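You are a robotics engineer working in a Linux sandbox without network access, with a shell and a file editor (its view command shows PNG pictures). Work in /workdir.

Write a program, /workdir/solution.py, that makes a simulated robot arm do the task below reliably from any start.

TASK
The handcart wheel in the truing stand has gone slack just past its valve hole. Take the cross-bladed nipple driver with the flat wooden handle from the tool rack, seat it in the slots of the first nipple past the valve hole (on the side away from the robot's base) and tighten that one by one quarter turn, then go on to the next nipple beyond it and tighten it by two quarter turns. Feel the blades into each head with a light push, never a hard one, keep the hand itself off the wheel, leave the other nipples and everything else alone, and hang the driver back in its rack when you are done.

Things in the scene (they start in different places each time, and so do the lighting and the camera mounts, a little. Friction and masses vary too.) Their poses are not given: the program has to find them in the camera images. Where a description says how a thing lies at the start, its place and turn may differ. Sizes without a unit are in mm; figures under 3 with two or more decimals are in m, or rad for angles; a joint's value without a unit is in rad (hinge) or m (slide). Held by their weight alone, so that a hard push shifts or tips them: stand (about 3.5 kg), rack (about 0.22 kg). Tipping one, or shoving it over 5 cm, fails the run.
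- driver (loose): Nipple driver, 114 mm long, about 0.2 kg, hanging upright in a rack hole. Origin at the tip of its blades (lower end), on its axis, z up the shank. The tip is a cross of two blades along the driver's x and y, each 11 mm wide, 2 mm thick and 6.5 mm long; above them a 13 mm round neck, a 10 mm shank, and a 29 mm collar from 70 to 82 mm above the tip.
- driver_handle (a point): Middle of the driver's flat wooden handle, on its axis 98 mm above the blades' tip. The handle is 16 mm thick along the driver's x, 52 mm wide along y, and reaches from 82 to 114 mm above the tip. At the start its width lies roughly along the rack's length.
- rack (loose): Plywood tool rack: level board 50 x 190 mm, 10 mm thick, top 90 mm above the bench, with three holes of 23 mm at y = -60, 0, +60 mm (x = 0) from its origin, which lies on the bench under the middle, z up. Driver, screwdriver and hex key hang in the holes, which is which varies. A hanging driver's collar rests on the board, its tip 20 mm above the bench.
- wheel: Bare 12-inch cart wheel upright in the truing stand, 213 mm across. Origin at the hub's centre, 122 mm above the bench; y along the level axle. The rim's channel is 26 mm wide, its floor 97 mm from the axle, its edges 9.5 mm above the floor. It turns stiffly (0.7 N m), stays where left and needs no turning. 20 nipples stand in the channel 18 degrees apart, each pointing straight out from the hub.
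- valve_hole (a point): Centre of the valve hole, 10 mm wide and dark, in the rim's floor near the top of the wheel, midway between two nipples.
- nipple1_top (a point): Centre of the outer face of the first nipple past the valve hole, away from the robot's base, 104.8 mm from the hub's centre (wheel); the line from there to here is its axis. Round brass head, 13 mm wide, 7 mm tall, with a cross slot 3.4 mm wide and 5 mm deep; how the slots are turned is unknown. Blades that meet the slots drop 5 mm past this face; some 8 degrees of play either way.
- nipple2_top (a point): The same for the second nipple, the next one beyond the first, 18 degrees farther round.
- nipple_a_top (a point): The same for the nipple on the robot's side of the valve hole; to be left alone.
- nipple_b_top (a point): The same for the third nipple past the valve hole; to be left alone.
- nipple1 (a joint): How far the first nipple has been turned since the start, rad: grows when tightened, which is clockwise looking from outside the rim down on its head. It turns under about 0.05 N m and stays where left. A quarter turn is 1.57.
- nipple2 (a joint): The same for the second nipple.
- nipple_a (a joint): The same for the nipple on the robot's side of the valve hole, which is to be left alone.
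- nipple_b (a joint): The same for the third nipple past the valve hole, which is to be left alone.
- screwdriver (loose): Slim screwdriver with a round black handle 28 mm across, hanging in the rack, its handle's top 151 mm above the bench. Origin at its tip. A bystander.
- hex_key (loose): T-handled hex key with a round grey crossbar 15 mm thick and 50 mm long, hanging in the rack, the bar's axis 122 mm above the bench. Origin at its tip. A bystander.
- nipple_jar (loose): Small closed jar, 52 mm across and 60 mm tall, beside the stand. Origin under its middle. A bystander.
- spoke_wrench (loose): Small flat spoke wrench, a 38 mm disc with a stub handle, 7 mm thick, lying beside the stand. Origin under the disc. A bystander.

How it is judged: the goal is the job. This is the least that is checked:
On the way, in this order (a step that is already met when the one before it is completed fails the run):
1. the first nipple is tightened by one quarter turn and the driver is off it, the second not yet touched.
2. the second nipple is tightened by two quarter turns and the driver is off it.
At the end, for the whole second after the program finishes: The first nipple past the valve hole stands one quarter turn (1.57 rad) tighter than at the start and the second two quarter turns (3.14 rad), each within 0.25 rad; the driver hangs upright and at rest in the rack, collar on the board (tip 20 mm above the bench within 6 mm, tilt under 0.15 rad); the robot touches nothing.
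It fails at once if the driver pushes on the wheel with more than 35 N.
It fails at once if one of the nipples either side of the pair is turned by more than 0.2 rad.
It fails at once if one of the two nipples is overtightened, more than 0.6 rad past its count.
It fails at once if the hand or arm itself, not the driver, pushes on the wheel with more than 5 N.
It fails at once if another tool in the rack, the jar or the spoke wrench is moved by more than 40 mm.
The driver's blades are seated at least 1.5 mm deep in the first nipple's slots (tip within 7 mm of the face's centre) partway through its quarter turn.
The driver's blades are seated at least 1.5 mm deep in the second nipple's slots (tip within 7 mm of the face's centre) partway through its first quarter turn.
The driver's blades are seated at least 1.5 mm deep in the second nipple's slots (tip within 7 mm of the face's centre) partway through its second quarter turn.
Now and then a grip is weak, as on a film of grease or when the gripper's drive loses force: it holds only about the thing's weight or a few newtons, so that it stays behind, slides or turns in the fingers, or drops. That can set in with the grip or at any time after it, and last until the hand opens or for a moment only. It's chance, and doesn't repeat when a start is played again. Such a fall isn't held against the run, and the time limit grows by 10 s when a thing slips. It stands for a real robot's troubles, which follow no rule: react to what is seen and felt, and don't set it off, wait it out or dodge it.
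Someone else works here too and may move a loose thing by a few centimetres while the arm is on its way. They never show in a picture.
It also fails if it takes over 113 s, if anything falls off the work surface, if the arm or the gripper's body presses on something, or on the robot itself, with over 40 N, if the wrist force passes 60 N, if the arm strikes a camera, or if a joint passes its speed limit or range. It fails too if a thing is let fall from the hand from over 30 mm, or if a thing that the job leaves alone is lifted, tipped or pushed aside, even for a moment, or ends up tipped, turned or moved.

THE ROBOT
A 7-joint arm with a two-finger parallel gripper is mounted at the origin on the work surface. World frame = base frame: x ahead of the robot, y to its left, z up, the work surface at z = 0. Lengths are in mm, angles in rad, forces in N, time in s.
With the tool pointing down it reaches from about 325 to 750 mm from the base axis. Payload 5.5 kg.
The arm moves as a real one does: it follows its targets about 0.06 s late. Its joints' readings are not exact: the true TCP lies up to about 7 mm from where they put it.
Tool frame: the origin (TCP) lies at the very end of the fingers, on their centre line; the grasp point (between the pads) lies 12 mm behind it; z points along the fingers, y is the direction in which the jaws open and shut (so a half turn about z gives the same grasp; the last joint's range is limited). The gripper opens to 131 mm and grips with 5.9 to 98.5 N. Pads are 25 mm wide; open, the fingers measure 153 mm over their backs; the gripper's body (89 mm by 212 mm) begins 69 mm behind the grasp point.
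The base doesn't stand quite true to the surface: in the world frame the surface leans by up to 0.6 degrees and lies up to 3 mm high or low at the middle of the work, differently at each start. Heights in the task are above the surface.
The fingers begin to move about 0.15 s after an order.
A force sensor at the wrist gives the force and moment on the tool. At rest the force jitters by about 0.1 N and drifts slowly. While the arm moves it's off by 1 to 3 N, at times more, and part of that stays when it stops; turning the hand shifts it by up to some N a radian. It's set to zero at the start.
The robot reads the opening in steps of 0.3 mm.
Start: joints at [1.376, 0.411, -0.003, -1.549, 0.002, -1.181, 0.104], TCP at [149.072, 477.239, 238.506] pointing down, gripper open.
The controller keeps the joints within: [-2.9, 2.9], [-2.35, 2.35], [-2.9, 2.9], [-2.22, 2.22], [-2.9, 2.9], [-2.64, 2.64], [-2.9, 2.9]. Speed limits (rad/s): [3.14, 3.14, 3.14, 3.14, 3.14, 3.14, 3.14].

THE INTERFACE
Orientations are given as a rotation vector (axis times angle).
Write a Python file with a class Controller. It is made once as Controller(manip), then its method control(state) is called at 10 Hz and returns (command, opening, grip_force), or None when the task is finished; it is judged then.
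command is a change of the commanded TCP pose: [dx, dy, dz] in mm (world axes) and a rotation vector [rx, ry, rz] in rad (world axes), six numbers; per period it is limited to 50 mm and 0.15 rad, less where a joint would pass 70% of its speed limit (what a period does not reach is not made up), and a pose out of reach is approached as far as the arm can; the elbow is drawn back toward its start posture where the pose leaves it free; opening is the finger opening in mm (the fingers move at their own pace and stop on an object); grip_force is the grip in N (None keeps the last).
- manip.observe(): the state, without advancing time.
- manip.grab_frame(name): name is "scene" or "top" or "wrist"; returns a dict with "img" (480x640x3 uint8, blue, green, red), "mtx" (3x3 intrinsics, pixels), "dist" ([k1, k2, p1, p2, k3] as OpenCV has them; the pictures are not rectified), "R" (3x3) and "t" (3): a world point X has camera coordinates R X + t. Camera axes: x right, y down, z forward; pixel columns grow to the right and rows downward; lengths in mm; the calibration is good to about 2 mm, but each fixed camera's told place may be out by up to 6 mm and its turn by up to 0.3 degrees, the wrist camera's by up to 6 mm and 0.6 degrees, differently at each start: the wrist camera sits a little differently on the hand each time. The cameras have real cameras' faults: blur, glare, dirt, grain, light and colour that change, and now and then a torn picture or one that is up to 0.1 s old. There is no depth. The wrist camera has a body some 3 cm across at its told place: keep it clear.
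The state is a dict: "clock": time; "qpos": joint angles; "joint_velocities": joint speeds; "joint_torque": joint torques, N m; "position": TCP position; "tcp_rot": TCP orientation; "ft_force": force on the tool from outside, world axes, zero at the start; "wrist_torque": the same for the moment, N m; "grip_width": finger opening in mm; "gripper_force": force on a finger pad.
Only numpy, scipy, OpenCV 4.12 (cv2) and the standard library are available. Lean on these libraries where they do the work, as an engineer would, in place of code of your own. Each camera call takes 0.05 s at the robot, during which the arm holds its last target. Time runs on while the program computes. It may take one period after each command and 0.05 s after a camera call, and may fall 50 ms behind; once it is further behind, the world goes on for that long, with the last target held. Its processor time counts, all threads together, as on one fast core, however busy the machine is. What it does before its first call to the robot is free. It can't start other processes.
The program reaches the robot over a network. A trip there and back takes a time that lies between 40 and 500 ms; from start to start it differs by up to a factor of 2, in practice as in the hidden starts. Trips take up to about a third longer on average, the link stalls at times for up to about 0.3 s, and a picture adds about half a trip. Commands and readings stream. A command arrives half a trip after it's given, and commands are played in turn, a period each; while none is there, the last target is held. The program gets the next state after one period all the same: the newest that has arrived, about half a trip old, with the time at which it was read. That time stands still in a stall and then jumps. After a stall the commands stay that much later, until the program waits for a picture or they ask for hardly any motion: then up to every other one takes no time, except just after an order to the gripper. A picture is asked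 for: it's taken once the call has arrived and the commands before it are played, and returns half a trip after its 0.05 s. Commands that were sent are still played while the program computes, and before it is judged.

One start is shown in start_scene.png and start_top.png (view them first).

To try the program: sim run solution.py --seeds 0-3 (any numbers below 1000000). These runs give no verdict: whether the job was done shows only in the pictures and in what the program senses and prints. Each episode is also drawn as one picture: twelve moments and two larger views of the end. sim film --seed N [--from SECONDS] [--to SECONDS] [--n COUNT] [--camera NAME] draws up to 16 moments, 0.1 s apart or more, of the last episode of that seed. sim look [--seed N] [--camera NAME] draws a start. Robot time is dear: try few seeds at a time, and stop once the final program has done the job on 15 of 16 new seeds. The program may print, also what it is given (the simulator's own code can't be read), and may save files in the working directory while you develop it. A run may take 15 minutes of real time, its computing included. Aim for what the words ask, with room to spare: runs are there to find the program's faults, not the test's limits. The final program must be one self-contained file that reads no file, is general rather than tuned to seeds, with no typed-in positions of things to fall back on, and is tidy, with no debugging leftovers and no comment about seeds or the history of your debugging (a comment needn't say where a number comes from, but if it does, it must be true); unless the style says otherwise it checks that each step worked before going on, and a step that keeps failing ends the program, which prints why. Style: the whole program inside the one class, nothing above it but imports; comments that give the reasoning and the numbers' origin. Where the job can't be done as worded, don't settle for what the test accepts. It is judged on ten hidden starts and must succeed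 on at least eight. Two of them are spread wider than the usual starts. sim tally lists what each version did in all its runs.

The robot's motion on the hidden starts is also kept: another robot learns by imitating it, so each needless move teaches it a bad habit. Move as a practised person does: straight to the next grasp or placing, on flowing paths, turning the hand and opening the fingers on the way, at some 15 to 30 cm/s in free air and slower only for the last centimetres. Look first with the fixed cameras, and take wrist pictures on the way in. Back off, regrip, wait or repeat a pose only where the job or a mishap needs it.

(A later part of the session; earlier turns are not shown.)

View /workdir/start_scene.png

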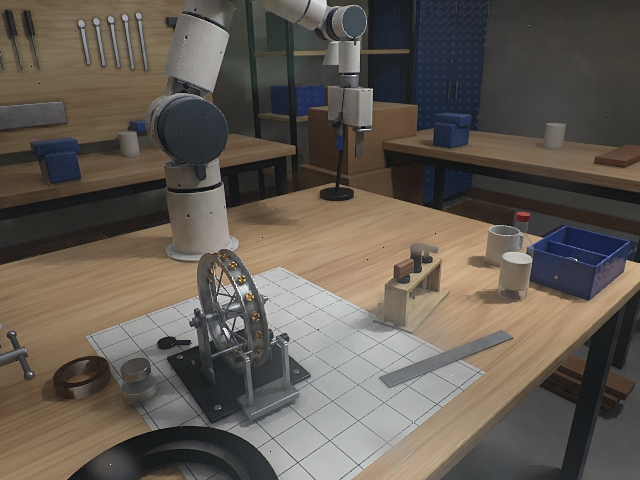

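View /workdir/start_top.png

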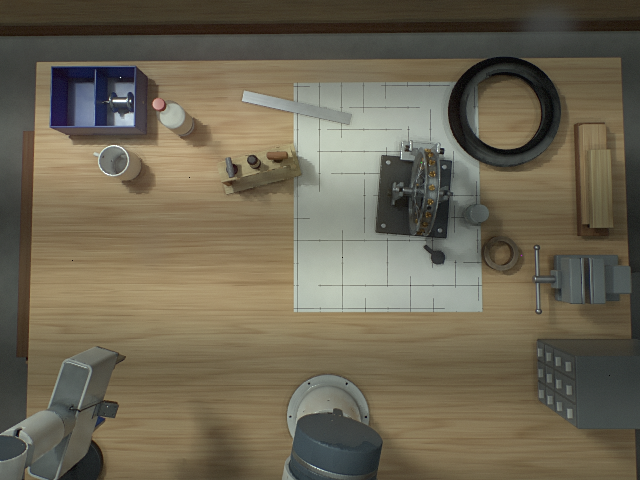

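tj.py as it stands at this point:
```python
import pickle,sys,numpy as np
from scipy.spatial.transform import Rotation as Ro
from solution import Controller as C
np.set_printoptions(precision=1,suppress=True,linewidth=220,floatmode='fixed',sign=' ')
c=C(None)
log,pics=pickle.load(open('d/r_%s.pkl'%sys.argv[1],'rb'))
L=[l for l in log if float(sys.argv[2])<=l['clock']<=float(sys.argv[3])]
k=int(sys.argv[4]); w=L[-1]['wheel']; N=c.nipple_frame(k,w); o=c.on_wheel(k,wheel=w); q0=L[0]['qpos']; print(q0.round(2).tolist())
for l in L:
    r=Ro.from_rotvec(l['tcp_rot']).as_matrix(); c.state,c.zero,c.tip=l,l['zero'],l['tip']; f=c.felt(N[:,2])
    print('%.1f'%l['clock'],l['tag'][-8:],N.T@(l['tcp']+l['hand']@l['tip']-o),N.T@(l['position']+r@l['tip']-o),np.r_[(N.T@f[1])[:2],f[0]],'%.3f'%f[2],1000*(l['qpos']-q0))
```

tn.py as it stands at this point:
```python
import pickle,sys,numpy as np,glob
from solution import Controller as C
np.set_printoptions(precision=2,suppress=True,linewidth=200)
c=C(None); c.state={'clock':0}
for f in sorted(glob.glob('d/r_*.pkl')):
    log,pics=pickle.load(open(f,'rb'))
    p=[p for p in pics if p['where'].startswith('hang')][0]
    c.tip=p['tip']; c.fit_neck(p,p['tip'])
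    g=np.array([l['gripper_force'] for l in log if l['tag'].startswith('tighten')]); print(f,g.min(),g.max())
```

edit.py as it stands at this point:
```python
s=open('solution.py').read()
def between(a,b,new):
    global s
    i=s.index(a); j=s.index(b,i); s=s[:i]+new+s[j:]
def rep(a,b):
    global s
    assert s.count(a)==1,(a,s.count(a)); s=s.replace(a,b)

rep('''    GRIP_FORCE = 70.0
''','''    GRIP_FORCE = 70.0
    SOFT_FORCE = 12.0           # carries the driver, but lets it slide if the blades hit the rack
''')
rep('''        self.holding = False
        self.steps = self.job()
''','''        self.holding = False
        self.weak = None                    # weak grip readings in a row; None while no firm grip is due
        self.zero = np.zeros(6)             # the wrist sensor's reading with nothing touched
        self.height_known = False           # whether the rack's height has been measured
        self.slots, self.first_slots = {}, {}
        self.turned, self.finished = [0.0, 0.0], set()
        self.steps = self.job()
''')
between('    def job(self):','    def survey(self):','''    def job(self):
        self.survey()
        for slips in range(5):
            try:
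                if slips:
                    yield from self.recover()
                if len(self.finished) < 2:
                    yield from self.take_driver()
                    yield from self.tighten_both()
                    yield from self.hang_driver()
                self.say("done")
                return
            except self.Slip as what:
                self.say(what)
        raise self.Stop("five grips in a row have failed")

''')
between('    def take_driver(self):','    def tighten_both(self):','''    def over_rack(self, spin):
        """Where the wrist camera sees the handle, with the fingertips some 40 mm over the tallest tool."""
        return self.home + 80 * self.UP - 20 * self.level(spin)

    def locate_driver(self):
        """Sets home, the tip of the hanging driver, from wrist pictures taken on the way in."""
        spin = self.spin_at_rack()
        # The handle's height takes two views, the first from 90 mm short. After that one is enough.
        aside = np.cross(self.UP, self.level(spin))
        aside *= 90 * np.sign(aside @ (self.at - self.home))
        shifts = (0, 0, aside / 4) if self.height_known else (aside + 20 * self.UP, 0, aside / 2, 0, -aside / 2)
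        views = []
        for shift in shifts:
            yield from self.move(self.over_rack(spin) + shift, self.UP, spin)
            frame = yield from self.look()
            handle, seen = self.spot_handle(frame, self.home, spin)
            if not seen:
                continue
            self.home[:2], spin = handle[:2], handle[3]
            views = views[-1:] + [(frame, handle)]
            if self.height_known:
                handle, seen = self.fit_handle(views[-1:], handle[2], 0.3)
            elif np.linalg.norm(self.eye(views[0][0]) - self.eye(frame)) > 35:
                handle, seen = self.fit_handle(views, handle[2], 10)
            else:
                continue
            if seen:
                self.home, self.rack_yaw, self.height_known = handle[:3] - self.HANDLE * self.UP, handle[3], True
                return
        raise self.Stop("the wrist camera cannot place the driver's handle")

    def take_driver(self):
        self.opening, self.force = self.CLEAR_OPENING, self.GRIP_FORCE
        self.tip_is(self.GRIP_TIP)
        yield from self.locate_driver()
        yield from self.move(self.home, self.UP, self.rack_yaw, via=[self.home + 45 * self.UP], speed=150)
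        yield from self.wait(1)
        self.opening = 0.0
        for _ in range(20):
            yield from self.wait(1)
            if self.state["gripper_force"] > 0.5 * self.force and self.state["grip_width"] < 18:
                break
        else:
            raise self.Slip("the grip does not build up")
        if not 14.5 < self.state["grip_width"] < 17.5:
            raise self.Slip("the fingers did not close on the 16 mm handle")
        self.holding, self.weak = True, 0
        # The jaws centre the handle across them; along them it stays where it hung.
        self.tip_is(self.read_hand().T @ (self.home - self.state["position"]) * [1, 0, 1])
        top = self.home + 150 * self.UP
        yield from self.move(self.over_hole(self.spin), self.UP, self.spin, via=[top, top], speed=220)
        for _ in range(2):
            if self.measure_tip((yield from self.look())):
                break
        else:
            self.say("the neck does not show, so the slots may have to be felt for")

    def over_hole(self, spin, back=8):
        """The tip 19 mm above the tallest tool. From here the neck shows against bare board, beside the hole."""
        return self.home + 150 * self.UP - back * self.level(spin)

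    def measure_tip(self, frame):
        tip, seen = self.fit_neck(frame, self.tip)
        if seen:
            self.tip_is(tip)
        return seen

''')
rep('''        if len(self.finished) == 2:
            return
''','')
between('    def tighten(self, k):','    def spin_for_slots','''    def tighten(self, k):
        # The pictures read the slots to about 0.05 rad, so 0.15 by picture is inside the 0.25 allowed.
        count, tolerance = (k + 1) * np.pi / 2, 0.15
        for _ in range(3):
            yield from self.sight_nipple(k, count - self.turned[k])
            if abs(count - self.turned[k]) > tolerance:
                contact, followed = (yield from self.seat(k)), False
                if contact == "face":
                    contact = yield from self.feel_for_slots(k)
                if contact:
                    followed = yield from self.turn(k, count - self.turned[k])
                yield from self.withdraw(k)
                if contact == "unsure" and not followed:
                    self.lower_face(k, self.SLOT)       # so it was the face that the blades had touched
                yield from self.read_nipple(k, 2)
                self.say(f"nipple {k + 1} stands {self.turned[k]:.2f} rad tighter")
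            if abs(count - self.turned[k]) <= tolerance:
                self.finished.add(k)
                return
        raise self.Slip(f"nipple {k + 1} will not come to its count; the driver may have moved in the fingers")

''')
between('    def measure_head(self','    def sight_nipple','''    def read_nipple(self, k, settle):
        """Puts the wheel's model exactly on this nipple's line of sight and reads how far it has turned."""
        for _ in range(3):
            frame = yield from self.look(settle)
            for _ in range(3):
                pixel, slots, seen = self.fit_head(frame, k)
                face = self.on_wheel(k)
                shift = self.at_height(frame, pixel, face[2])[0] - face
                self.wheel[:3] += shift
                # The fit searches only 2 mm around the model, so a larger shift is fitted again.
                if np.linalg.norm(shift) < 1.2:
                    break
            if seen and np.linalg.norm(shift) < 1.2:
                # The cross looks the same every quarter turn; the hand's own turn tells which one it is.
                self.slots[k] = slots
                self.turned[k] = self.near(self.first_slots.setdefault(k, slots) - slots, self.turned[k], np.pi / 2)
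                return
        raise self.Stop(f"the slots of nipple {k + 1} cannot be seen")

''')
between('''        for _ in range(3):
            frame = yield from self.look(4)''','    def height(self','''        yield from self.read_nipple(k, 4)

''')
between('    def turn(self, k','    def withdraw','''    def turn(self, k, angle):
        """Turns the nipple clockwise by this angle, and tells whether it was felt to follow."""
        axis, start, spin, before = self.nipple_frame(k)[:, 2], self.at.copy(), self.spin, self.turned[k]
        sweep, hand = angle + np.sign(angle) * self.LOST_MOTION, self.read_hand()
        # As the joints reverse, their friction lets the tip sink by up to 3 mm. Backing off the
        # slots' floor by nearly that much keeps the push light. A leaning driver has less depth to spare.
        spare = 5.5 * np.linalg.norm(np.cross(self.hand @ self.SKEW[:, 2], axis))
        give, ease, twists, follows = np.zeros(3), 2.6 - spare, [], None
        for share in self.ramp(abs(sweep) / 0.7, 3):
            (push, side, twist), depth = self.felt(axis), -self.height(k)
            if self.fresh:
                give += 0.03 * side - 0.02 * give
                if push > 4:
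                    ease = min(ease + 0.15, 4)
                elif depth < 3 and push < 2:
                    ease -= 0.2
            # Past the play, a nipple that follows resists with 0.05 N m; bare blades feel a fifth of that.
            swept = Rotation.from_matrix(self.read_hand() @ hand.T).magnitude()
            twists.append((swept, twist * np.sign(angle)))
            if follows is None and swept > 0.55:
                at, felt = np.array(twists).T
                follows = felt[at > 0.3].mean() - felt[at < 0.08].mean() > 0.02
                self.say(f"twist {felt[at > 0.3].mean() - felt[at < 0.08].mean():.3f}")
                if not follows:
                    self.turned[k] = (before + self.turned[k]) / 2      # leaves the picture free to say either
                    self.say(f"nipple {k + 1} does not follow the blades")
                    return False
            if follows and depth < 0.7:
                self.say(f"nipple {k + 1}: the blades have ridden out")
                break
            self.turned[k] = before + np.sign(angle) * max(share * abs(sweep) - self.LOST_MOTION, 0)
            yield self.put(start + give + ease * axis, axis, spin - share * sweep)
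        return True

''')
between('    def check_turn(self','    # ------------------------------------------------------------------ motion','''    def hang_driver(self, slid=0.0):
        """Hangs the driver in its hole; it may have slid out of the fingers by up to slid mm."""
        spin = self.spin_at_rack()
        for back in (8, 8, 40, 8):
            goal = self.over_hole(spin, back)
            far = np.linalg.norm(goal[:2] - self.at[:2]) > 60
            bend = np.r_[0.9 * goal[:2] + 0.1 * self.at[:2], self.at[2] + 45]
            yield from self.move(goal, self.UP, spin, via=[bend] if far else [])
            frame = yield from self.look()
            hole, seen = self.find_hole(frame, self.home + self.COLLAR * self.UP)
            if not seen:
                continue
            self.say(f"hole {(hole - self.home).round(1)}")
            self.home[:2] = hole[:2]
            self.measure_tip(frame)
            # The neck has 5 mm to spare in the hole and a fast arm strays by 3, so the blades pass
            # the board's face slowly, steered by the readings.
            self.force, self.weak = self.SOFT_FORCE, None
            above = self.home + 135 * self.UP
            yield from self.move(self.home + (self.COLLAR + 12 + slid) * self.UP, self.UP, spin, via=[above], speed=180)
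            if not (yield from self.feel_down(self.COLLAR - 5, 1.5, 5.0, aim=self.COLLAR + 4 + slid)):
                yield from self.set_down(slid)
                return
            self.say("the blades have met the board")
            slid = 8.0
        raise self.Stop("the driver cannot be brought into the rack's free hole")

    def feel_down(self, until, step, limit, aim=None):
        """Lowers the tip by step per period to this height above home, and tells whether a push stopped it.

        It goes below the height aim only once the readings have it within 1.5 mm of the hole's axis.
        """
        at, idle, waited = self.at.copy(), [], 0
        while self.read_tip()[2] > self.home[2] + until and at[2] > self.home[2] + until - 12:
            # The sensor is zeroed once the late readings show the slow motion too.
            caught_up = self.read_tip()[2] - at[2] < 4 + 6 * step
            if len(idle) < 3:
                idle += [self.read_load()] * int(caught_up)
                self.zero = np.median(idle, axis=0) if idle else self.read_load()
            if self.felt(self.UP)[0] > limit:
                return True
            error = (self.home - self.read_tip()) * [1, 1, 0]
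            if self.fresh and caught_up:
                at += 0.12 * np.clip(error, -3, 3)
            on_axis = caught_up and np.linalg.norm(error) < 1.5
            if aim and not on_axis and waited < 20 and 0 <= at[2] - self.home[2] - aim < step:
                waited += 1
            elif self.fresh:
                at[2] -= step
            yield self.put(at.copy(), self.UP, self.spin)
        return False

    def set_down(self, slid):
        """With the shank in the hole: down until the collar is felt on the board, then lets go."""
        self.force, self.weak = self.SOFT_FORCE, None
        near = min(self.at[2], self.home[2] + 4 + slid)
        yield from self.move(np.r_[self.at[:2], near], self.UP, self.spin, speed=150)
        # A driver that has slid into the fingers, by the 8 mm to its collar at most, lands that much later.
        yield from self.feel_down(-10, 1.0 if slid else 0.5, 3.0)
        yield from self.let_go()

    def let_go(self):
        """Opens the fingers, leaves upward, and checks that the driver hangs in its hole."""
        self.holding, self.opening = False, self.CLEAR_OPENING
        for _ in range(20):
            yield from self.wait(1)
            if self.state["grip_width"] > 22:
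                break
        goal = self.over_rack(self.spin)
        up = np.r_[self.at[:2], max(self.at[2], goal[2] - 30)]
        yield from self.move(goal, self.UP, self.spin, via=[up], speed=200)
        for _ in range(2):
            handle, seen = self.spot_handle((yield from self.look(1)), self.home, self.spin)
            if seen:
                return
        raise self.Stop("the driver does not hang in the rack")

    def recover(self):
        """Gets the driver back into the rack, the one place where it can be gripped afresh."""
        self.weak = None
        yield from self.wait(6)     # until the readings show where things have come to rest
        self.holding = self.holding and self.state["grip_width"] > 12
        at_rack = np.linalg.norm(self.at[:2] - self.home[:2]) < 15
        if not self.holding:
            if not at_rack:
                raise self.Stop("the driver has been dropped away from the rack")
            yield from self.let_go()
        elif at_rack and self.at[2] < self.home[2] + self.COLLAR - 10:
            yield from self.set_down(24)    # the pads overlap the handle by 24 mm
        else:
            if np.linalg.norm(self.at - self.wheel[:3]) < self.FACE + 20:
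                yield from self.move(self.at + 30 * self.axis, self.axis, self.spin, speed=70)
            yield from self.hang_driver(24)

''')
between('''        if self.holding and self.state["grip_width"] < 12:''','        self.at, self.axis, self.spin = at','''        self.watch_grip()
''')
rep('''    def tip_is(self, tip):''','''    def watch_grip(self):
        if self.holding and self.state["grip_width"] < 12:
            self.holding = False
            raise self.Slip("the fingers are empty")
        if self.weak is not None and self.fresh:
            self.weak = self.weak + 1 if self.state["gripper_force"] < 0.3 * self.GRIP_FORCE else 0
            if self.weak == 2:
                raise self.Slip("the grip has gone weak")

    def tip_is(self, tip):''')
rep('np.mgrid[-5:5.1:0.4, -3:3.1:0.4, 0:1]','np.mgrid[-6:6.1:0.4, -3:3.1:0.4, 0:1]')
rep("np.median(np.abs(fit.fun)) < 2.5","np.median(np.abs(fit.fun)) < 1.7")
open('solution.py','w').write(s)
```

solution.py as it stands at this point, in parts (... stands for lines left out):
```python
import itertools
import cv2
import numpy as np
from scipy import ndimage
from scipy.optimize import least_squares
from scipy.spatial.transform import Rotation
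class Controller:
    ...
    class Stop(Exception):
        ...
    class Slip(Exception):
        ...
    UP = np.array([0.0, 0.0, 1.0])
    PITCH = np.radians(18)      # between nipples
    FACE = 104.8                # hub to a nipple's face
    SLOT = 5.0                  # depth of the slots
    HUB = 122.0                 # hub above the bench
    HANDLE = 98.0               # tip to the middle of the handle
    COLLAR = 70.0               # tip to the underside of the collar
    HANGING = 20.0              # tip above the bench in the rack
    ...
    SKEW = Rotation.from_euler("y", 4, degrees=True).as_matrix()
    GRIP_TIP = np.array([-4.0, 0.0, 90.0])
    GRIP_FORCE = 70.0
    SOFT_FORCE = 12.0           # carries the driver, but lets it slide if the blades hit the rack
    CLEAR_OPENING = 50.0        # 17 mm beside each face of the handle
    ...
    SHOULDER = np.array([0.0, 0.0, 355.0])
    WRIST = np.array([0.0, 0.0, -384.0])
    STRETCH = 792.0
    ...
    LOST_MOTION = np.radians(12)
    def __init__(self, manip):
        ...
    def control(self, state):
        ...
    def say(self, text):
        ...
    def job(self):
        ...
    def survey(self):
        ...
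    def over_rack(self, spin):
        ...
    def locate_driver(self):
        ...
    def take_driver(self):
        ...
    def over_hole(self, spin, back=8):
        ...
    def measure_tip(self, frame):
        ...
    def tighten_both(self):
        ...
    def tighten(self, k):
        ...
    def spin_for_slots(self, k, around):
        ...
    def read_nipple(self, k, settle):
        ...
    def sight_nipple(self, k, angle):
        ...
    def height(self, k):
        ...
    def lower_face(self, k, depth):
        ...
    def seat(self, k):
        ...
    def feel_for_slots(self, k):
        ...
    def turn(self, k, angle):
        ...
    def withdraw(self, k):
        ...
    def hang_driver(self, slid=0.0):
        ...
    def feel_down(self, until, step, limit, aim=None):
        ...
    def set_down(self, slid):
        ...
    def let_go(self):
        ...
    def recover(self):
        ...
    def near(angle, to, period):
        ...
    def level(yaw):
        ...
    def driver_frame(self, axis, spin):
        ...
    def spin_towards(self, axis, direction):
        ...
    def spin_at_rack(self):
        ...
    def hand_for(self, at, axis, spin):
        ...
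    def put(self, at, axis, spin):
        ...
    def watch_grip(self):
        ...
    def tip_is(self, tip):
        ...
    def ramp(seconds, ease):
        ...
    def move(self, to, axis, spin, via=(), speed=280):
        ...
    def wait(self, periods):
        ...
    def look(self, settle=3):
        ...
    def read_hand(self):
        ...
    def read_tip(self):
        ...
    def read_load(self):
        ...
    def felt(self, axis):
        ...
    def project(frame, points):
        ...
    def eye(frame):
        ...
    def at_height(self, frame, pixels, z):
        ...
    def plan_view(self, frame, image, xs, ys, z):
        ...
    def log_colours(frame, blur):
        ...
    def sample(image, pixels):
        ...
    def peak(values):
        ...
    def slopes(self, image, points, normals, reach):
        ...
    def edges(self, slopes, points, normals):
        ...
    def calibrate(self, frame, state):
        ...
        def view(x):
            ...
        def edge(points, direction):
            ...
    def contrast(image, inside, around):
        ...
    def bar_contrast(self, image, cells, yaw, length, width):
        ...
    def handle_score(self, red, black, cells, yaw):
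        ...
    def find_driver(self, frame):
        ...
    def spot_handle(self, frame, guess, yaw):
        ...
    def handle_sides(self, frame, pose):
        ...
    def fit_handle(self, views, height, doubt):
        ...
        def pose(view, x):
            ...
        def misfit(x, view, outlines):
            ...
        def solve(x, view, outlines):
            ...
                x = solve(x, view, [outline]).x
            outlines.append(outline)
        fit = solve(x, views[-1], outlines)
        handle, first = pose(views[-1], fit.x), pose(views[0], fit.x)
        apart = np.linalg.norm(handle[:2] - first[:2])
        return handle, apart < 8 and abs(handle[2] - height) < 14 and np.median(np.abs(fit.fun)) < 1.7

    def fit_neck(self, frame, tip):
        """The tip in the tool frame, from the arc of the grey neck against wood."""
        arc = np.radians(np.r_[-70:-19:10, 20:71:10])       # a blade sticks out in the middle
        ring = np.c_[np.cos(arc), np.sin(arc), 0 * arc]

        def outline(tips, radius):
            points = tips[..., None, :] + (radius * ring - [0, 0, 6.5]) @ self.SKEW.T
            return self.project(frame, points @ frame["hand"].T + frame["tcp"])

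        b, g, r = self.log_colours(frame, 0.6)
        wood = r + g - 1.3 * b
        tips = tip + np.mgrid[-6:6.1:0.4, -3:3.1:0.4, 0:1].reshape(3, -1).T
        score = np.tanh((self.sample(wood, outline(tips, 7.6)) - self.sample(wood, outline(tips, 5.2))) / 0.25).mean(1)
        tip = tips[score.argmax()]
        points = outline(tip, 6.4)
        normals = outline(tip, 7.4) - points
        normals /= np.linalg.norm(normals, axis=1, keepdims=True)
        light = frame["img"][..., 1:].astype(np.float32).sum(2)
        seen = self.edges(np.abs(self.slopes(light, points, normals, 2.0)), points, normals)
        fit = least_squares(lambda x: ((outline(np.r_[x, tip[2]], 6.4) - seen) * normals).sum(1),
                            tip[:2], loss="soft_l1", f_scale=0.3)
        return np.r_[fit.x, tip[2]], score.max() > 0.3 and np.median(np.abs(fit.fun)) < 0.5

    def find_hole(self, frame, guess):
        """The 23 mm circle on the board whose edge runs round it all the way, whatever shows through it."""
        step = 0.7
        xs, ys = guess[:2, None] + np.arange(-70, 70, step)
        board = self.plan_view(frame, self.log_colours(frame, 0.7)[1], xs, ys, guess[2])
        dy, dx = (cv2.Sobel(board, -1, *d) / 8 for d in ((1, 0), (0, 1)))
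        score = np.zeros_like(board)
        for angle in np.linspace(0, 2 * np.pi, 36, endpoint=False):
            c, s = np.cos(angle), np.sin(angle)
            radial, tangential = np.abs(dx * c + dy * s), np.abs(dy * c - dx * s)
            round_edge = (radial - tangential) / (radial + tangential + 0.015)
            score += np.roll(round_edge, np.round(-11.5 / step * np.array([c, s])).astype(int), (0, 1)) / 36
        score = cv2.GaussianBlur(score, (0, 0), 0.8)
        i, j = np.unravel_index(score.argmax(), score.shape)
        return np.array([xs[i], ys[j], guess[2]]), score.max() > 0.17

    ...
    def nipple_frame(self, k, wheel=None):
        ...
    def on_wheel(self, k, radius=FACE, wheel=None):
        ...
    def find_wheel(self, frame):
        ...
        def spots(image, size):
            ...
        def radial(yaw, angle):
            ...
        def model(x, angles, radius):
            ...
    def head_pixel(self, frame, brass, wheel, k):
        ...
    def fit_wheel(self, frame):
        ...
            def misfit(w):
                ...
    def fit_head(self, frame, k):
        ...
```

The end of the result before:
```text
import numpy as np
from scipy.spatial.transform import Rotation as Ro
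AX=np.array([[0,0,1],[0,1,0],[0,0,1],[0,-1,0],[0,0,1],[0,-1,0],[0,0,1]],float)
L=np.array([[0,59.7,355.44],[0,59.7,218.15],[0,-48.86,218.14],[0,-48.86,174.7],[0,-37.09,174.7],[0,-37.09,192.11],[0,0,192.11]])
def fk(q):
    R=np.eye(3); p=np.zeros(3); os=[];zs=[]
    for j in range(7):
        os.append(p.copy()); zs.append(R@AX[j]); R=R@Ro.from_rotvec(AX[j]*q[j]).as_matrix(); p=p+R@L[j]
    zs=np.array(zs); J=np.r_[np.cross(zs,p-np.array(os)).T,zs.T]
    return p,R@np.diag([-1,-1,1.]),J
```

```bash
cd /workdir && python3 tj.py 7553 23.5 26.6 0 | cut -c1-100;  python3 tj.py 7553 37.8 40.5 0 | cut -c1-100; python3 - <<'E'
import pickle,glob,numpy as np,cv2
from solution import Controller as C
c=C(None); rows=[]
for f in sorted(glob.glob('d/r_*.pkl')):
    log,pics=pickle.load(open(f,'rb'))
    ps=[p for p in pics if 'tip' in p and log[min(p['i'],len(log)-1)]['grip_width']<18 and log[min(p['i'],len(log)-1)]['grip_width']>14][:4]
    row=[]
    for p in ps:
        l=log[ps[1]['i']]; q=c.project(p,p['tcp']+p['hand']@(l['tip']-[0,0,6.5])); x0,y0=int(q[0])-22,int(q[1])-22
        im=cv2.resize(p['img'][y0:y0+44,x0:x0+44],None,fx=5,fy=5,interpolation=cv2.INTER_CUBIC)
        im=(255*(im/255.)**0.6).astype(np.uint8)
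        cv2.putText(im,'%s %.1f'%(f[4:-4],l['tip'][0]),(2,14),0,.5,(0,0,255)); row.append(im)
    rows.append(np.hstack(row))
if len(rows)%2: rows.append(rows[0]*0)
cv2.imwrite('z2.png',np.vstack([np.hstack(rows[i:i+2]) for i in range(0,len(rows),2)]))
E
```

View /workdir/z2.png

```text
[0.24, 0.27, -0.08, -1.57, -0.07, -1.31, -0.74]
23.5 or_slots [ 2.6  0.7 -2.7] [ 2.5  1.3 -1.7] [-3.5  2.8  0.7] 0.007 [ 0.0  0.0  0.0  0.0  0.0  0.
23.6 or_slots [ 2.4  0.9 -2.9] [ 2.5  1.4 -1.7] [-3.5  2.9  0.7] 0.004 [ 0.0 -0.0  0.0  0.0 -0.0 -0.
23.7 or_slots [ 2.3  1.0 -3.1] [ 2.5  1.4 -1.7] [-3.7  2.6  0.8] 0.006 [ 0.0 -0.0 -0.0 -0.0 -0.0  0.
23.8 or_slots [ 2.1  1.0 -3.3] [ 2.7  1.5 -1.8] [-4.8  1.7  1.4] 0.008 [-0.0  0.0 -0.1 -0.2  0.0  1.
23.9 or_slots [ 1.9  1.1 -3.5] [ 2.8  1.6 -1.8] [-5.3  1.4  1.6] 0.012 [-0.0  0.0 -0.1 -0.3  0.0  1.
24.0 or_slots [ 1.7  1.1 -3.7] [ 2.8  1.6 -2.0] [-5.1  1.5  1.5] 0.002 [-0.0 -0.0 -0.1 -0.8  0.0  2.
24.1 or_slots [ 1.5  1.2 -3.9] [ 2.8  1.6 -2.2] [-5.2  1.6  1.5] 0.014 [-0.0 -0.0 -0.1 -1.6  0.1  2.
24.2 or_slots [ 1.3  1.3 -4.1] [ 2.7  1.6 -2.4] [-5.1  1.7  1.5] 0.007 [-0.0  0.0 -0.1 -2.0  0.1  3.
24.3 or_slots [ 1.1  1.4 -4.3] [ 2.7  1.6 -2.7] [-5.0  1.9  1.2] 0.007 [-0.0 -0.0 -0.1 -2.9  0.1  4.
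24.4 or_slots [ 0.9  1.4 -4.5] [ 2.6  1.6 -2.9] [-4.8  2.0  1.2] 0.021 [ 0.0  0.0 -0.1 -3.7  0.1  5.
24.5 or_slots [ 0.7  1.5 -4.7] [ 2.6  1.6 -3.2] [-4.6  2.1  1.3] 0.006 [ 0.0 -0.0 -0.0 -4.5  0.1  5.
24.6 or_slots [ 0.5  1.6 -4.9] [ 2.5  1.5 -3.4] [-4.5  2.3  1.5] 0.000 [ 0.0 -0.0 -0.0 -5.2  0.1  6.
24.7 or_slots [ 0.3  1.7 -5.1] [ 2.5  1.5 -3.7] [-4.5  2.4  1.5] 0.007 [ 0.0 -0.0 -0.0 -5.9  0.0  7.
24.8 or_slots [ 0.2  1.8 -5.3] [ 2.3  1.5 -4.2] [-3.4  2.5  1.3] 0.004 [ 0.4 -0.0 -0.1 -7.6 -0.1  9.
24.9 or_slots [ 0.1  1.9 -5.5] [ 2.1  1.6 -4.6] [-1.9  1.8  0.9] 0.006 [ 1.6 -0.0 -0.2 -8.9 -0.6 10.
25.0 or_slots [ 0.1  1.9 -5.7] [ 1.9  1.7 -4.8] [-0.9  1.4  1.6] 0.000 [  3.1  -0.0  -0.2 -10.1  -1.
25.0 or_slots [ 0.0  2.0 -5.9] [ 1.9  1.7 -4.8] [-0.7  1.4  2.0] 0.005 [  3.3  -0.1  -0.3 -10.2  -1.
25.2 ten/turn [ 0.1  2.0 -3.2] [ 1.6  1.9 -5.0] [ 0.8  0.5  4.5] -0.002 [  5.1  -0.2  -0.5 -11.3  -2
25.3 ten/turn [ 0.1  2.0 -3.0] [ 1.5  2.0 -5.1] [ 1.5  0.2  6.4] 0.014 [  5.8  -0.3  -0.6 -11.9  -3.
25.4 ten/turn [ 0.2  2.0 -2.9] [ 1.5  2.0 -5.2] [ 1.8  0.1  8.0] -0.005 [  6.2  -0.4  -0.6 -12.4  -3
25.5 ten/turn [ 0.2  2.0 -2.7] [ 1.5  2.1 -5.3] [ 1.6 -0.1  9.2] -0.007 [  6.3  -0.5  -0.7 -12.7  -3
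25.6 ten/turn [ 0.3  2.0 -2.6] [ 1.5  2.1 -5.3] [ 2.0  0.0  8.9] -0.009 [  6.4  -0.5  -0.7 -12.7  -3
25.7 ten/turn [ 0.3  2.1 -2.6] [ 0.2  1.8 -4.7] [ 1.2  1.8 -0.7] -0.004 [  6.9   0.1  -1.0 -10.1  -2
25.8 ten/turn [ 0.3  2.1 -2.6] [ 0.5  1.8 -3.5] [ 0.2  2.4  0.3] 0.007 [ 7.6  3.7 -7.1 -1.5  2.4  3.
25.9 ten/turn [ 0.3  2.2 -2.6] [ 0.6  2.0 -3.5] [ 0.3  2.7  0.0] 0.004 [  8.1   9.9 -13.7   7.3   8.
26.0 ten/turn [ 0.3  2.3 -2.6] [ 0.7  2.1 -3.5] [ 0.4  3.0  0.8] -0.000 [  8.2  15.8 -20.1  15.6  14
26.1 ten/turn [ 0.3  2.4 -2.6] [ 0.9  2.2 -3.5] [ 0.8  3.0 -0.2] 0.016 [  8.2  23.4 -28.8  26.6  22.
26.2 ten/turn [ 0.3  2.5 -2.6] [ 0.9  2.4 -3.5] [ 1.2  2.8  0.2] -0.007 [  8.2  29.4 -36.1  35.3  29
26.3 ten/turn [ 0.4  2.5 -2.6] [ 0.9  2.6 -3.4] [ 1.6  2.6  0.3] 0.004 [  8.2  35.1 -43.2  43.5  36.
26.4 ten/turn [ 0.4  2.6 -2.6] [ 0.9  2.9 -3.4] [ 2.1  2.2 -0.4] 0.011 [  8.1  40.4 -50.3  51.2  43.
26.5 ten/turn [ 0.5  2.6 -2.6] [ 0.9  3.2 -3.4] [ 2.6  1.8  0.2] -0.008 [  8.0  45.0 -56.7  57.8  49
[0.08, 0.27, -0.04, -1.53, 0.02, -1.34, 0.65]
37.8 or_slots [ 0.2 -2.0 -3.0] [ 0.5 -1.8 -1.7] [ 6.0  1.6  1.4] -0.022 [ 0.0  0.0  0.0  0.0  0.0  0
37.9 or_slots [ 0.4 -2.0 -3.2] [ 0.5 -1.8 -1.9] [ 6.3  1.4  1.8] -0.014 [-0.0 -0.0  0.2 -0.5 -0.1  0
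38.0 or_slots [ 0.7 -1.9 -3.4] [ 0.5 -1.7 -2.0] [ 6.1  1.4  1.7] -0.011 [-0.2  0.0  0.5 -0.9 -0.2  1
38.1 or_slots [ 0.9 -1.9 -3.6] [ 0.6 -1.8 -2.1] [ 5.6  1.6  1.1] -0.019 [-0.7 -0.0  0.8 -0.9 -0.3  1
38.2 or_slots [ 1.1 -1.8 -3.8] [ 0.7 -1.8 -2.1] [ 5.3  1.5  2.0] -0.018 [-1.3 -0.0  1.4 -1.0 -0.3  1
38.3 or_slots [ 1.3 -1.7 -4.0] [ 0.7 -1.8 -2.2] [ 5.0  1.6  1.3] -0.023 [-1.9  0.0  1.8 -1.0 -0.2  1
38.4 or_slots [ 1.5 -1.7 -4.2] [ 0.8 -1.8 -2.3] [ 4.7  1.5  1.5] -0.015 [-2.4  0.1  2.2 -1.1 -0.2  1
38.5 or_slots [ 1.7 -1.6 -4.4] [ 0.9 -1.7 -2.3] [ 4.2  1.4  1.2] -0.017 [-3.0  0.1  2.6 -1.2 -0.1  1
38.6 or_slots [ 1.8 -1.6 -4.6] [ 1.0 -1.7 -2.4] [ 3.6  1.3  1.2] -0.001 [-3.6  0.1  3.0 -1.3 -0.0  1
38.7 or_slots [ 1.9 -1.5 -4.8] [ 1.1 -1.7 -2.5] [ 2.9  1.3  0.9] -0.021 [-4.3  0.1  3.5 -1.4  0.1  2
38.8 or_slots [ 2.0 -1.5 -5.0] [ 1.2 -1.7 -2.8] [ 2.6  1.3  1.3] -0.020 [-4.7  0.9  3.7 -1.4  0.1  2
38.9 or_slots [ 2.1 -1.4 -5.2] [ 1.2 -1.6 -3.9] [ 2.5  1.3  1.0] -0.024 [-5.3  3.0  4.2 -1.5  0.2  3
39.0 or_slots [ 2.2 -1.4 -5.4] [ 1.2 -1.6 -4.5] [ 2.4  1.3  0.8] -0.029 [-5.7  4.4  4.5 -1.5  0.2  4
39.1 or_slots [ 2.3 -1.3 -5.6] [ 1.3 -1.6 -4.8] [ 2.1  1.2  0.8] -0.015 [-5.9  5.0  4.7 -1.6  0.2  4
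39.2 ten/turn [ 2.4 -1.3 -3.0] [ 1.4 -1.6 -5.0] [ 1.6  0.9  3.1] 0.001 [-6.2  5.5  4.9 -1.4  0.2  4.
39.3 ten/turn [ 2.4 -1.3 -2.8] [ 1.6 -1.6 -5.1] [ 0.6  1.0  5.2] 0.008 [-6.4  5.8  5.2 -1.4 -0.2  4.
39.4 ten/turn [ 2.4 -1.3 -2.7] [ 1.7 -1.6 -5.2] [ 0.1  0.8  7.1] -0.015 [-6.7  6.1  5.5 -1.3 -0.3  4
39.5 ten/turn [ 2.4 -1.2 -2.5] [ 1.8 -1.6 -5.3] [-0.3  0.8  7.9] -0.006 [-6.9  6.2  5.6 -1.3 -0.3  5
39.6 ten/turn [ 2.4 -1.2 -2.4] [ 1.7 -1.6 -5.2] [-0.1  0.7  5.7] -0.006 [-6.9  6.3  5.6 -1.1 -0.3  4
39.7 ten/turn [ 2.4 -1.2 -2.4] [ 1.8 -1.4 -5.0] [-0.2  0.3  1.5] -0.000 [-6.7  6.6  4.9  0.2 -0.2  3
39.8 ten/turn [ 2.4 -1.1 -2.4] [ 1.6 -2.0 -4.8] [ 1.4  3.2 -0.0] -0.000 [ -5.8   6.6  -4.4   0.5   6
39.9 ten/turn [ 2.4 -1.0 -2.4] [ 1.8 -2.0 -4.7] [ 1.0  3.2 -0.5] 0.010 [ -2.7   6.5 -14.4   0.4  13.
40.0 ten/turn [ 2.4 -1.0 -2.4] [ 2.0 -2.0 -4.7] [ 0.6  2.5 -1.2] -0.009 [  0.9   6.6 -24.2   0.3  18
40.1 ten/turn [ 2.4 -0.9 -2.4] [ 2.7 -1.9 -4.5] [ 0.2  1.2 -0.4] -0.008 [  5.6   6.5 -36.6   0.2  25
40.2 ten/turn [ 2.4 -0.9 -2.4] [ 3.4 -2.0 -4.4] [ 0.1  0.3 -0.3] -0.015 [  8.7   6.5 -44.4  -0.1  29
40.3 ten/turn [ 2.5 -0.9 -2.4] [ 3.4 -2.0 -5.1] [ 0.5  0.3  2.4] -0.006 [ 13.6   6.4 -55.2  -3.0  34
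40.4 ten/turn [ 2.5 -0.9 -2.4] [ 3.4 -2.0 -5.1] [ 0.3  0.2  2.0] -0.007 [ 18.9   4.2 -65.8  -6.7  40
40.5 raw/move [ 2.5 -0.9 -1.9] [ 3.4 -2.0 -5.1] [ 0.3  0.1  2.6] -0.004 [ 22.8   2.3 -73.0  -9.7  43
```

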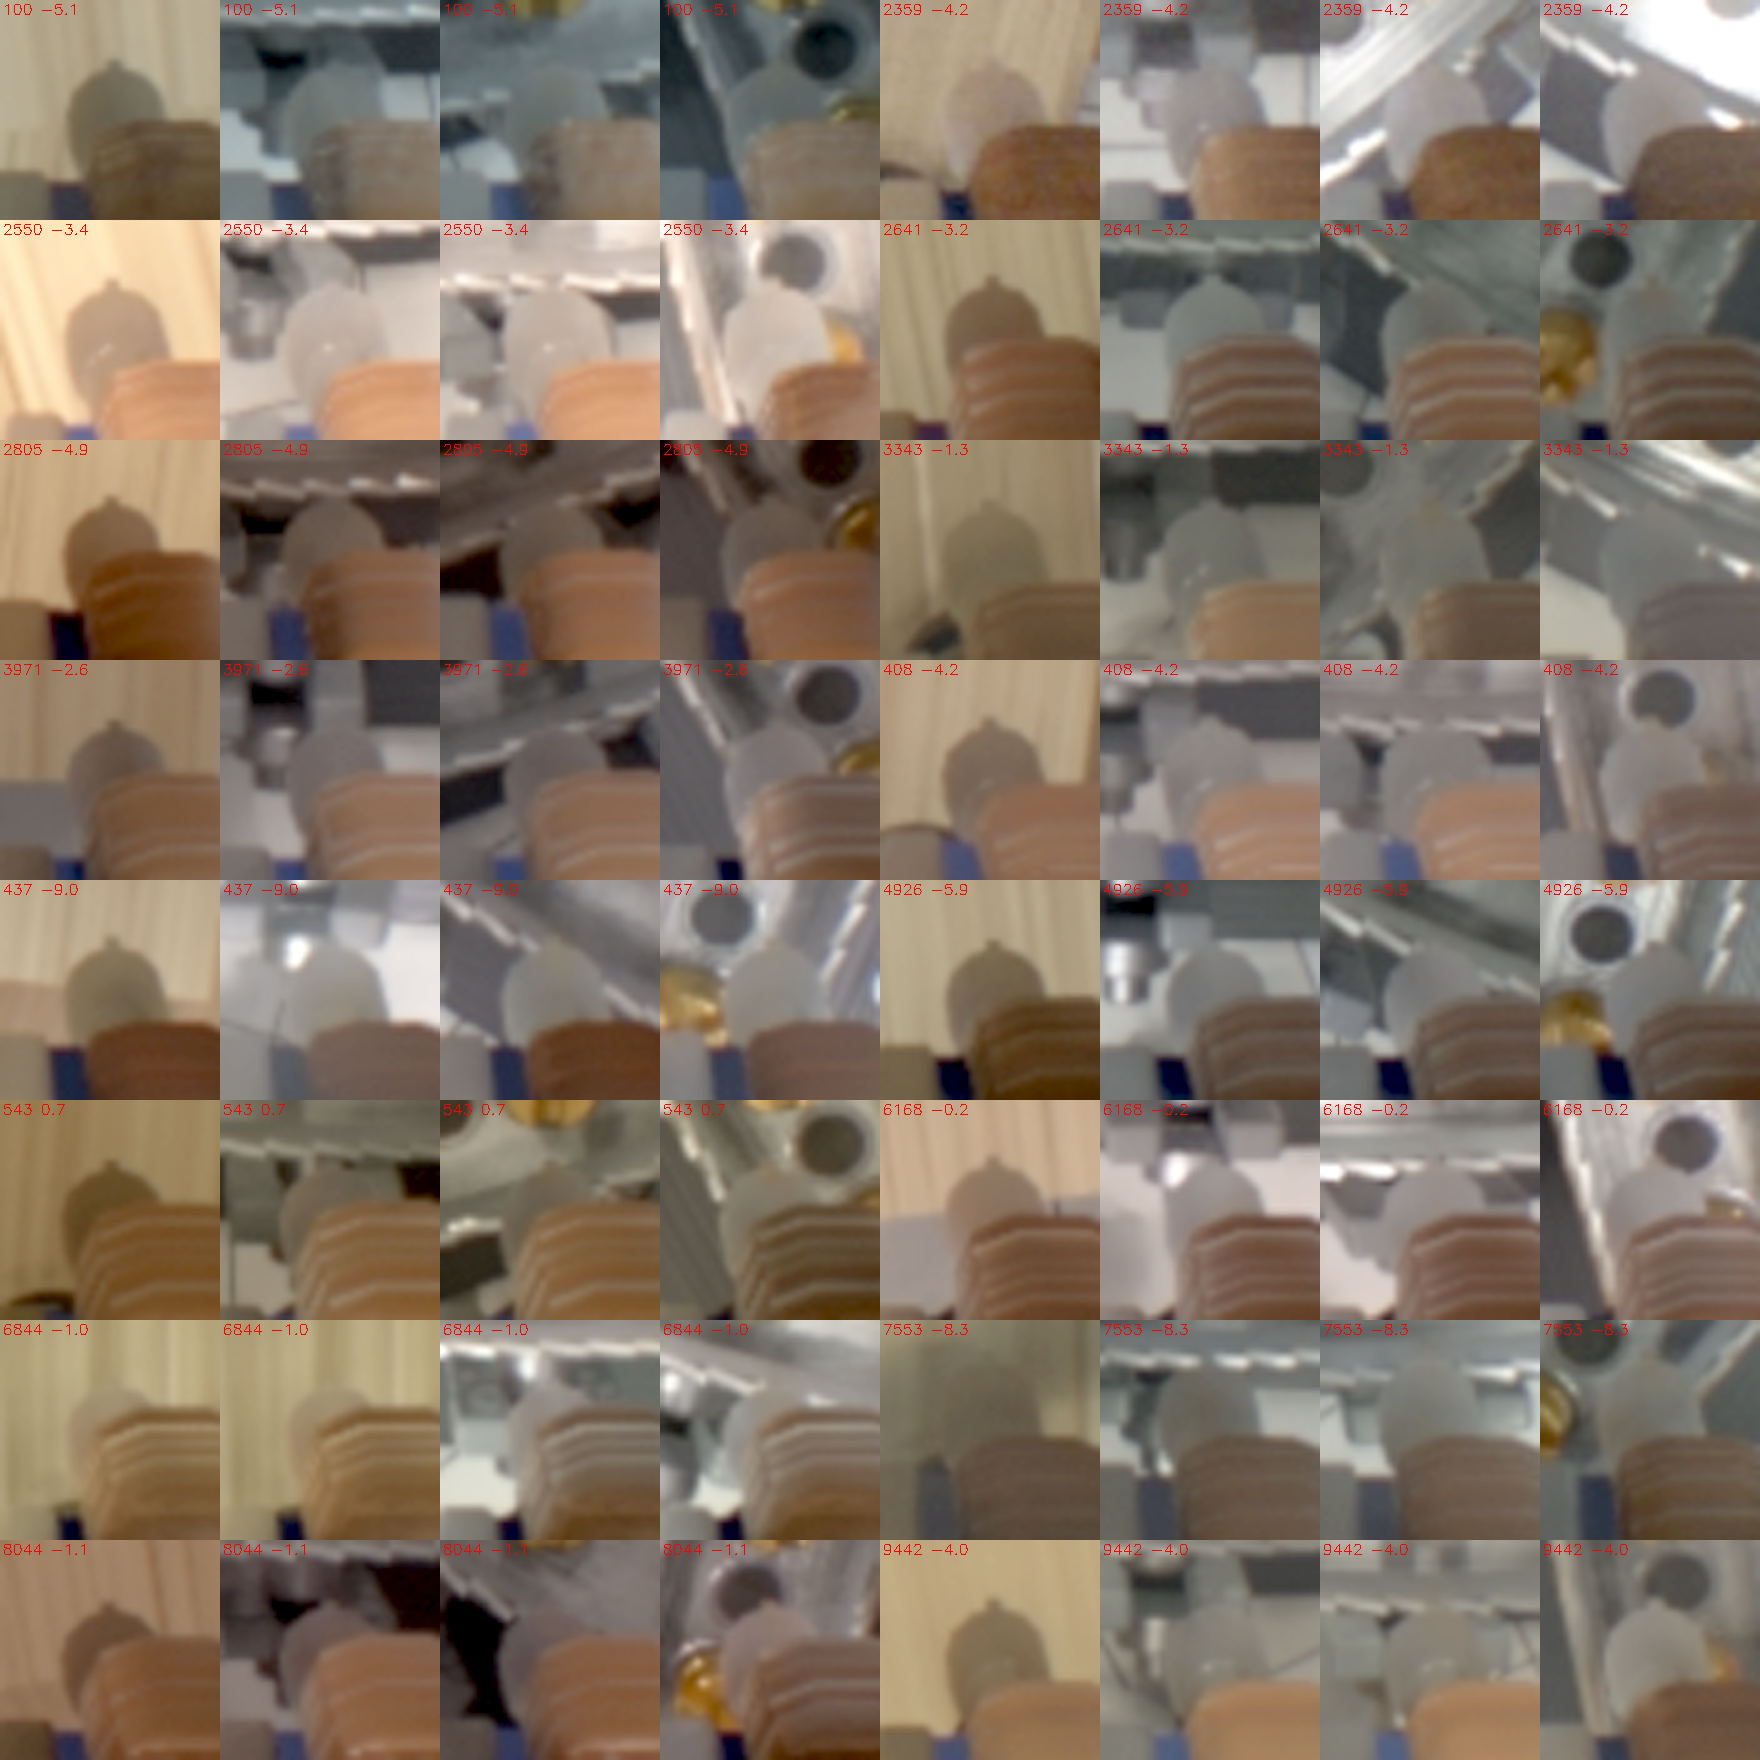

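```bash
cd /workdir && cp solution.py v3.py && cat > edit4.py <<'E'
exec(open('edit.py').read().split("rep('''    GRIP_FORCE")[0])
between('    def fit_neck(self','    def find_hole(','''    def fit_neck(self, frames, tip):
        """The tip in the tool frame, from the arc of the neck in pictures taken with the same grip.

        A shadow or the grey rim may swallow part of the arc, but not the same part in every picture.
        """
        arc = np.radians(np.r_[-70:-19:10, 20:71:10])       # a blade sticks out in the middle
        ring = np.c_[np.cos(arc), np.sin(arc), 0 * arc]

        def outline(tips, radius=6.4):
            points = tips[..., None, :] + (radius * ring - [0, 0, 6.5]) @ self.SKEW.T
            return self.project(frames[0], points @ frames[0]["hand"].T + frames[0]["tcp"])

        normals = outline(tip, 7.4) - outline(tip)
        normals /= np.linalg.norm(normals, axis=1, keepdims=True)
        tangents = normals @ [[0, 1], [-1, 0]]
        tips = tip + np.mgrid[-6:6.1:0.3, -2.4:2.5:0.3, 0:1].reshape(3, -1).T
        points, score = outline(tips), 0
        for frame in frames:
            # An edge across the normal, with the plain neck on its inner side.
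            colours = self.log_colours(frame, 0.6)
            across, along, within = (np.linalg.norm(
                [self.sample(c, middle + step) - self.sample(c, middle - step) for c in colours], axis=0)
                for middle, step in ((points, normals), (points, tangents), (points - 2.5 * normals, 0.7 * normals)))
            score = score + ((across - along - within) / (across + along + within + 0.1)).mean(1) / len(frames)
        tip = tips[score.argmax()]
        points, seen, weights = outline(tip), [], []
        for frame in frames:
            light = frame["img"][..., 1:].astype(np.float32).sum(2)
            slopes = np.abs(self.slopes(light, points, normals, 2.0)) / (self.sample(light, points)[:, None] + 24)
            seen.append(self.edges(slopes, points, normals))
            weights.append(np.tanh(slopes.max(1) / 0.1))
        fit = least_squares(lambda x: (((outline(np.r_[x, tip[2]]) - seen) * normals).sum(2) * weights).ravel(),
                            tip[:2], loss="soft_l1", f_scale=0.2)
        self.dbg = score.max(), score[np.linalg.norm(tips - tip, axis=1) > 1.6].max()
        return np.r_[fit.x, tip[2]], score.max() > 0.15

''')
open('solution.py','w').write(s)
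E
python3 edit4.py; cat > tn.py <<'E'
import pickle,sys,numpy as np,glob,time
from solution import Controller as C
np.set_printoptions(precision=2,suppress=True,linewidth=200,floatmode='fixed',sign=' ')
c=C(None); c.state={'clock':0}
for f in sorted(glob.glob('d/r_*.pkl')):
    log,pics=pickle.load(open(f,'rb'))
    ps=[p for p in pics if 'tip' in p and 14<log[min(p['i'],len(log)-1)]['grip_width']<18]
    ps=ps[[p['where'].startswith('look') for p in ps].index(True)-1:]
    old=ps[1]['tip']; out=''
    for sl in (slice(0,1),slice(0,3),slice(1,3),slice(2,5),slice(0,5)):
        t0=time.time(); t,ok=c.fit_neck(ps[sl],np.r_[-4,0,old[2]]); out+=' | %s %.2f %.2f'%((t-old)[:2],*c.dbg)
    print('%5s'%f[4:-4],out,'%.2f'%(time.time()-t0))
E
python3 tn.py
```

```text
  100  | [ 0.03  0.01] 0.57 0.18 | [ 0.21 -0.08] 0.31 0.09 | [ 0.40 -0.07] 0.18 0.09 | [ 0.49  0.08] 0.19 0.08 | [ 0.29 -0.05] 0.29 0.02 0.06
 2359  | [ 0.01 -0.04] 0.42 0.04 | [ 0.18 -0.18] 0.31 0.08 | [ 0.26 -0.22] 0.28 0.09 | [ 0.47  0.16] 0.13 -0.01 | [ 0.22  0.01] 0.20 0.02 0.06
 2550  | [ 0.02 -0.00] 0.64 0.29 | [ 0.35 -0.08] 0.43 0.17 | [ 0.64 -0.01] 0.33 0.11 | [ 0.24 -0.04] 0.32 0.05 | [ 0.25 -0.06] 0.38 0.08 0.06
 2641  | [ 0.06 -0.02] 0.60 0.30 | [ 0.35 -0.02] 0.48 0.16 | [ 0.51  0.02] 0.45 0.17 | [ 0.50  0.04] 0.27 0.09 | [ 0.39 -0.02] 0.37 0.11 0.06
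 2805  | [ 0.14 -0.08] 0.62 0.18 | [ 0.40 -0.12] 0.46 0.23 | [ 0.56 -0.15] 0.41 0.19 | [ 0.57 -0.18] 0.29 0.05 | [ 0.46 -0.11] 0.42 0.15 0.07
 3343  | [ 0.07 -0.06] 0.51 0.24 | [ 0.33 -0.11] 0.40 0.14 | [ 0.52 -0.10] 0.36 0.11 | [ 0.54 -0.15] 0.22 0.06 | [ 0.41 -0.09] 0.32 0.09 0.06
 3971  | [ 0.01  0.01] 0.44 0.06 | [-0.05  0.01] 0.25 0.04 | [ 0.00  0.00] 0.22 0.05 | [ 0.31  0.15] 0.16 0.02 | [ 0.19  0.10] 0.18 0.01 0.06
  408  | [-0.01  0.01] 0.61 0.33 | [ 0.26  0.08] 0.39 0.13 | [ 0.61  0.03] 0.30 0.05 | [ 0.43 -0.01] 0.38 0.12 | [ 0.32 -0.01] 0.41 0.12 0.06
  437  | [ 0.03 -0.02] 0.59 0.10 | [ 0.09 -0.02] 0.38 0.13 | [ 0.14 -0.02] 0.29 0.11 | [ 0.27 -0.04] 0.20 0.10 | [ 0.05 -0.01] 0.28 0.06 0.07
 4926  | [ 0.05 -0.00] 0.63 0.25 | [ 0.04  0.03] 0.46 0.18 | [ 0.01  0.05] 0.38 0.06 | [ 0.40 -0.03] 0.23 0.05 | [ 0.15 -0.05] 0.36 0.05 0.06
  543  | [-0.13 -0.25] 0.56 0.26 | [ 0.01 -0.32] 0.20 0.08 | [ 1.13  1.46] 0.11 0.05 | [-4.40  2.55] 0.01 -0.02 | [-0.01 -0.48] 0.12 0.00 0.06
 6168  | [ 0.00  0.00] 0.54 0.16 | [ 0.01 -0.01] 0.44 0.14 | [-0.06  0.03] 0.40 0.16 | [ 0.15  0.05] 0.35 0.08 | [ 0.04  0.01] 0.40 0.09 0.06
 6844  | [-0.04 -0.14] 0.14 0.14 | [-3.38  2.22] 0.07 0.03 | [-3.00  2.87] 0.06 -0.01 | [-2.94  2.86] 0.08 0.04 | [-3.00  2.80] 0.07 0.01 0.07
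 7553  | [-0.31 -0.17] 0.24 0.18 | [ 3.25 -1.04] 0.15 0.13 | [ 3.30 -1.02] 0.15 0.09 | [-0.37  0.21] 0.07 0.05 | [ 3.50 -0.95] 0.11 0.11 0.06
 8044  | [-0.01 -0.03] 0.47 0.19 | [ 0.16 -0.19] 0.34 0.07 | [ 0.36 -0.21] 0.28 0.10 | [ 0.25 -0.18] 0.09 0.01 | [ 0.18 -0.19] 0.22 0.07 0.06
 9442  | [ 0.03 -0.01] 0.60 0.31 | [ 0.08 -0.26] 0.31 0.16 | [ 0.11 -0.57] 0.19 0.10 | [ 0.43 -0.04] 0.34 0.10 | [ 0.31 -0.10] 0.35 0.12 0.06
```

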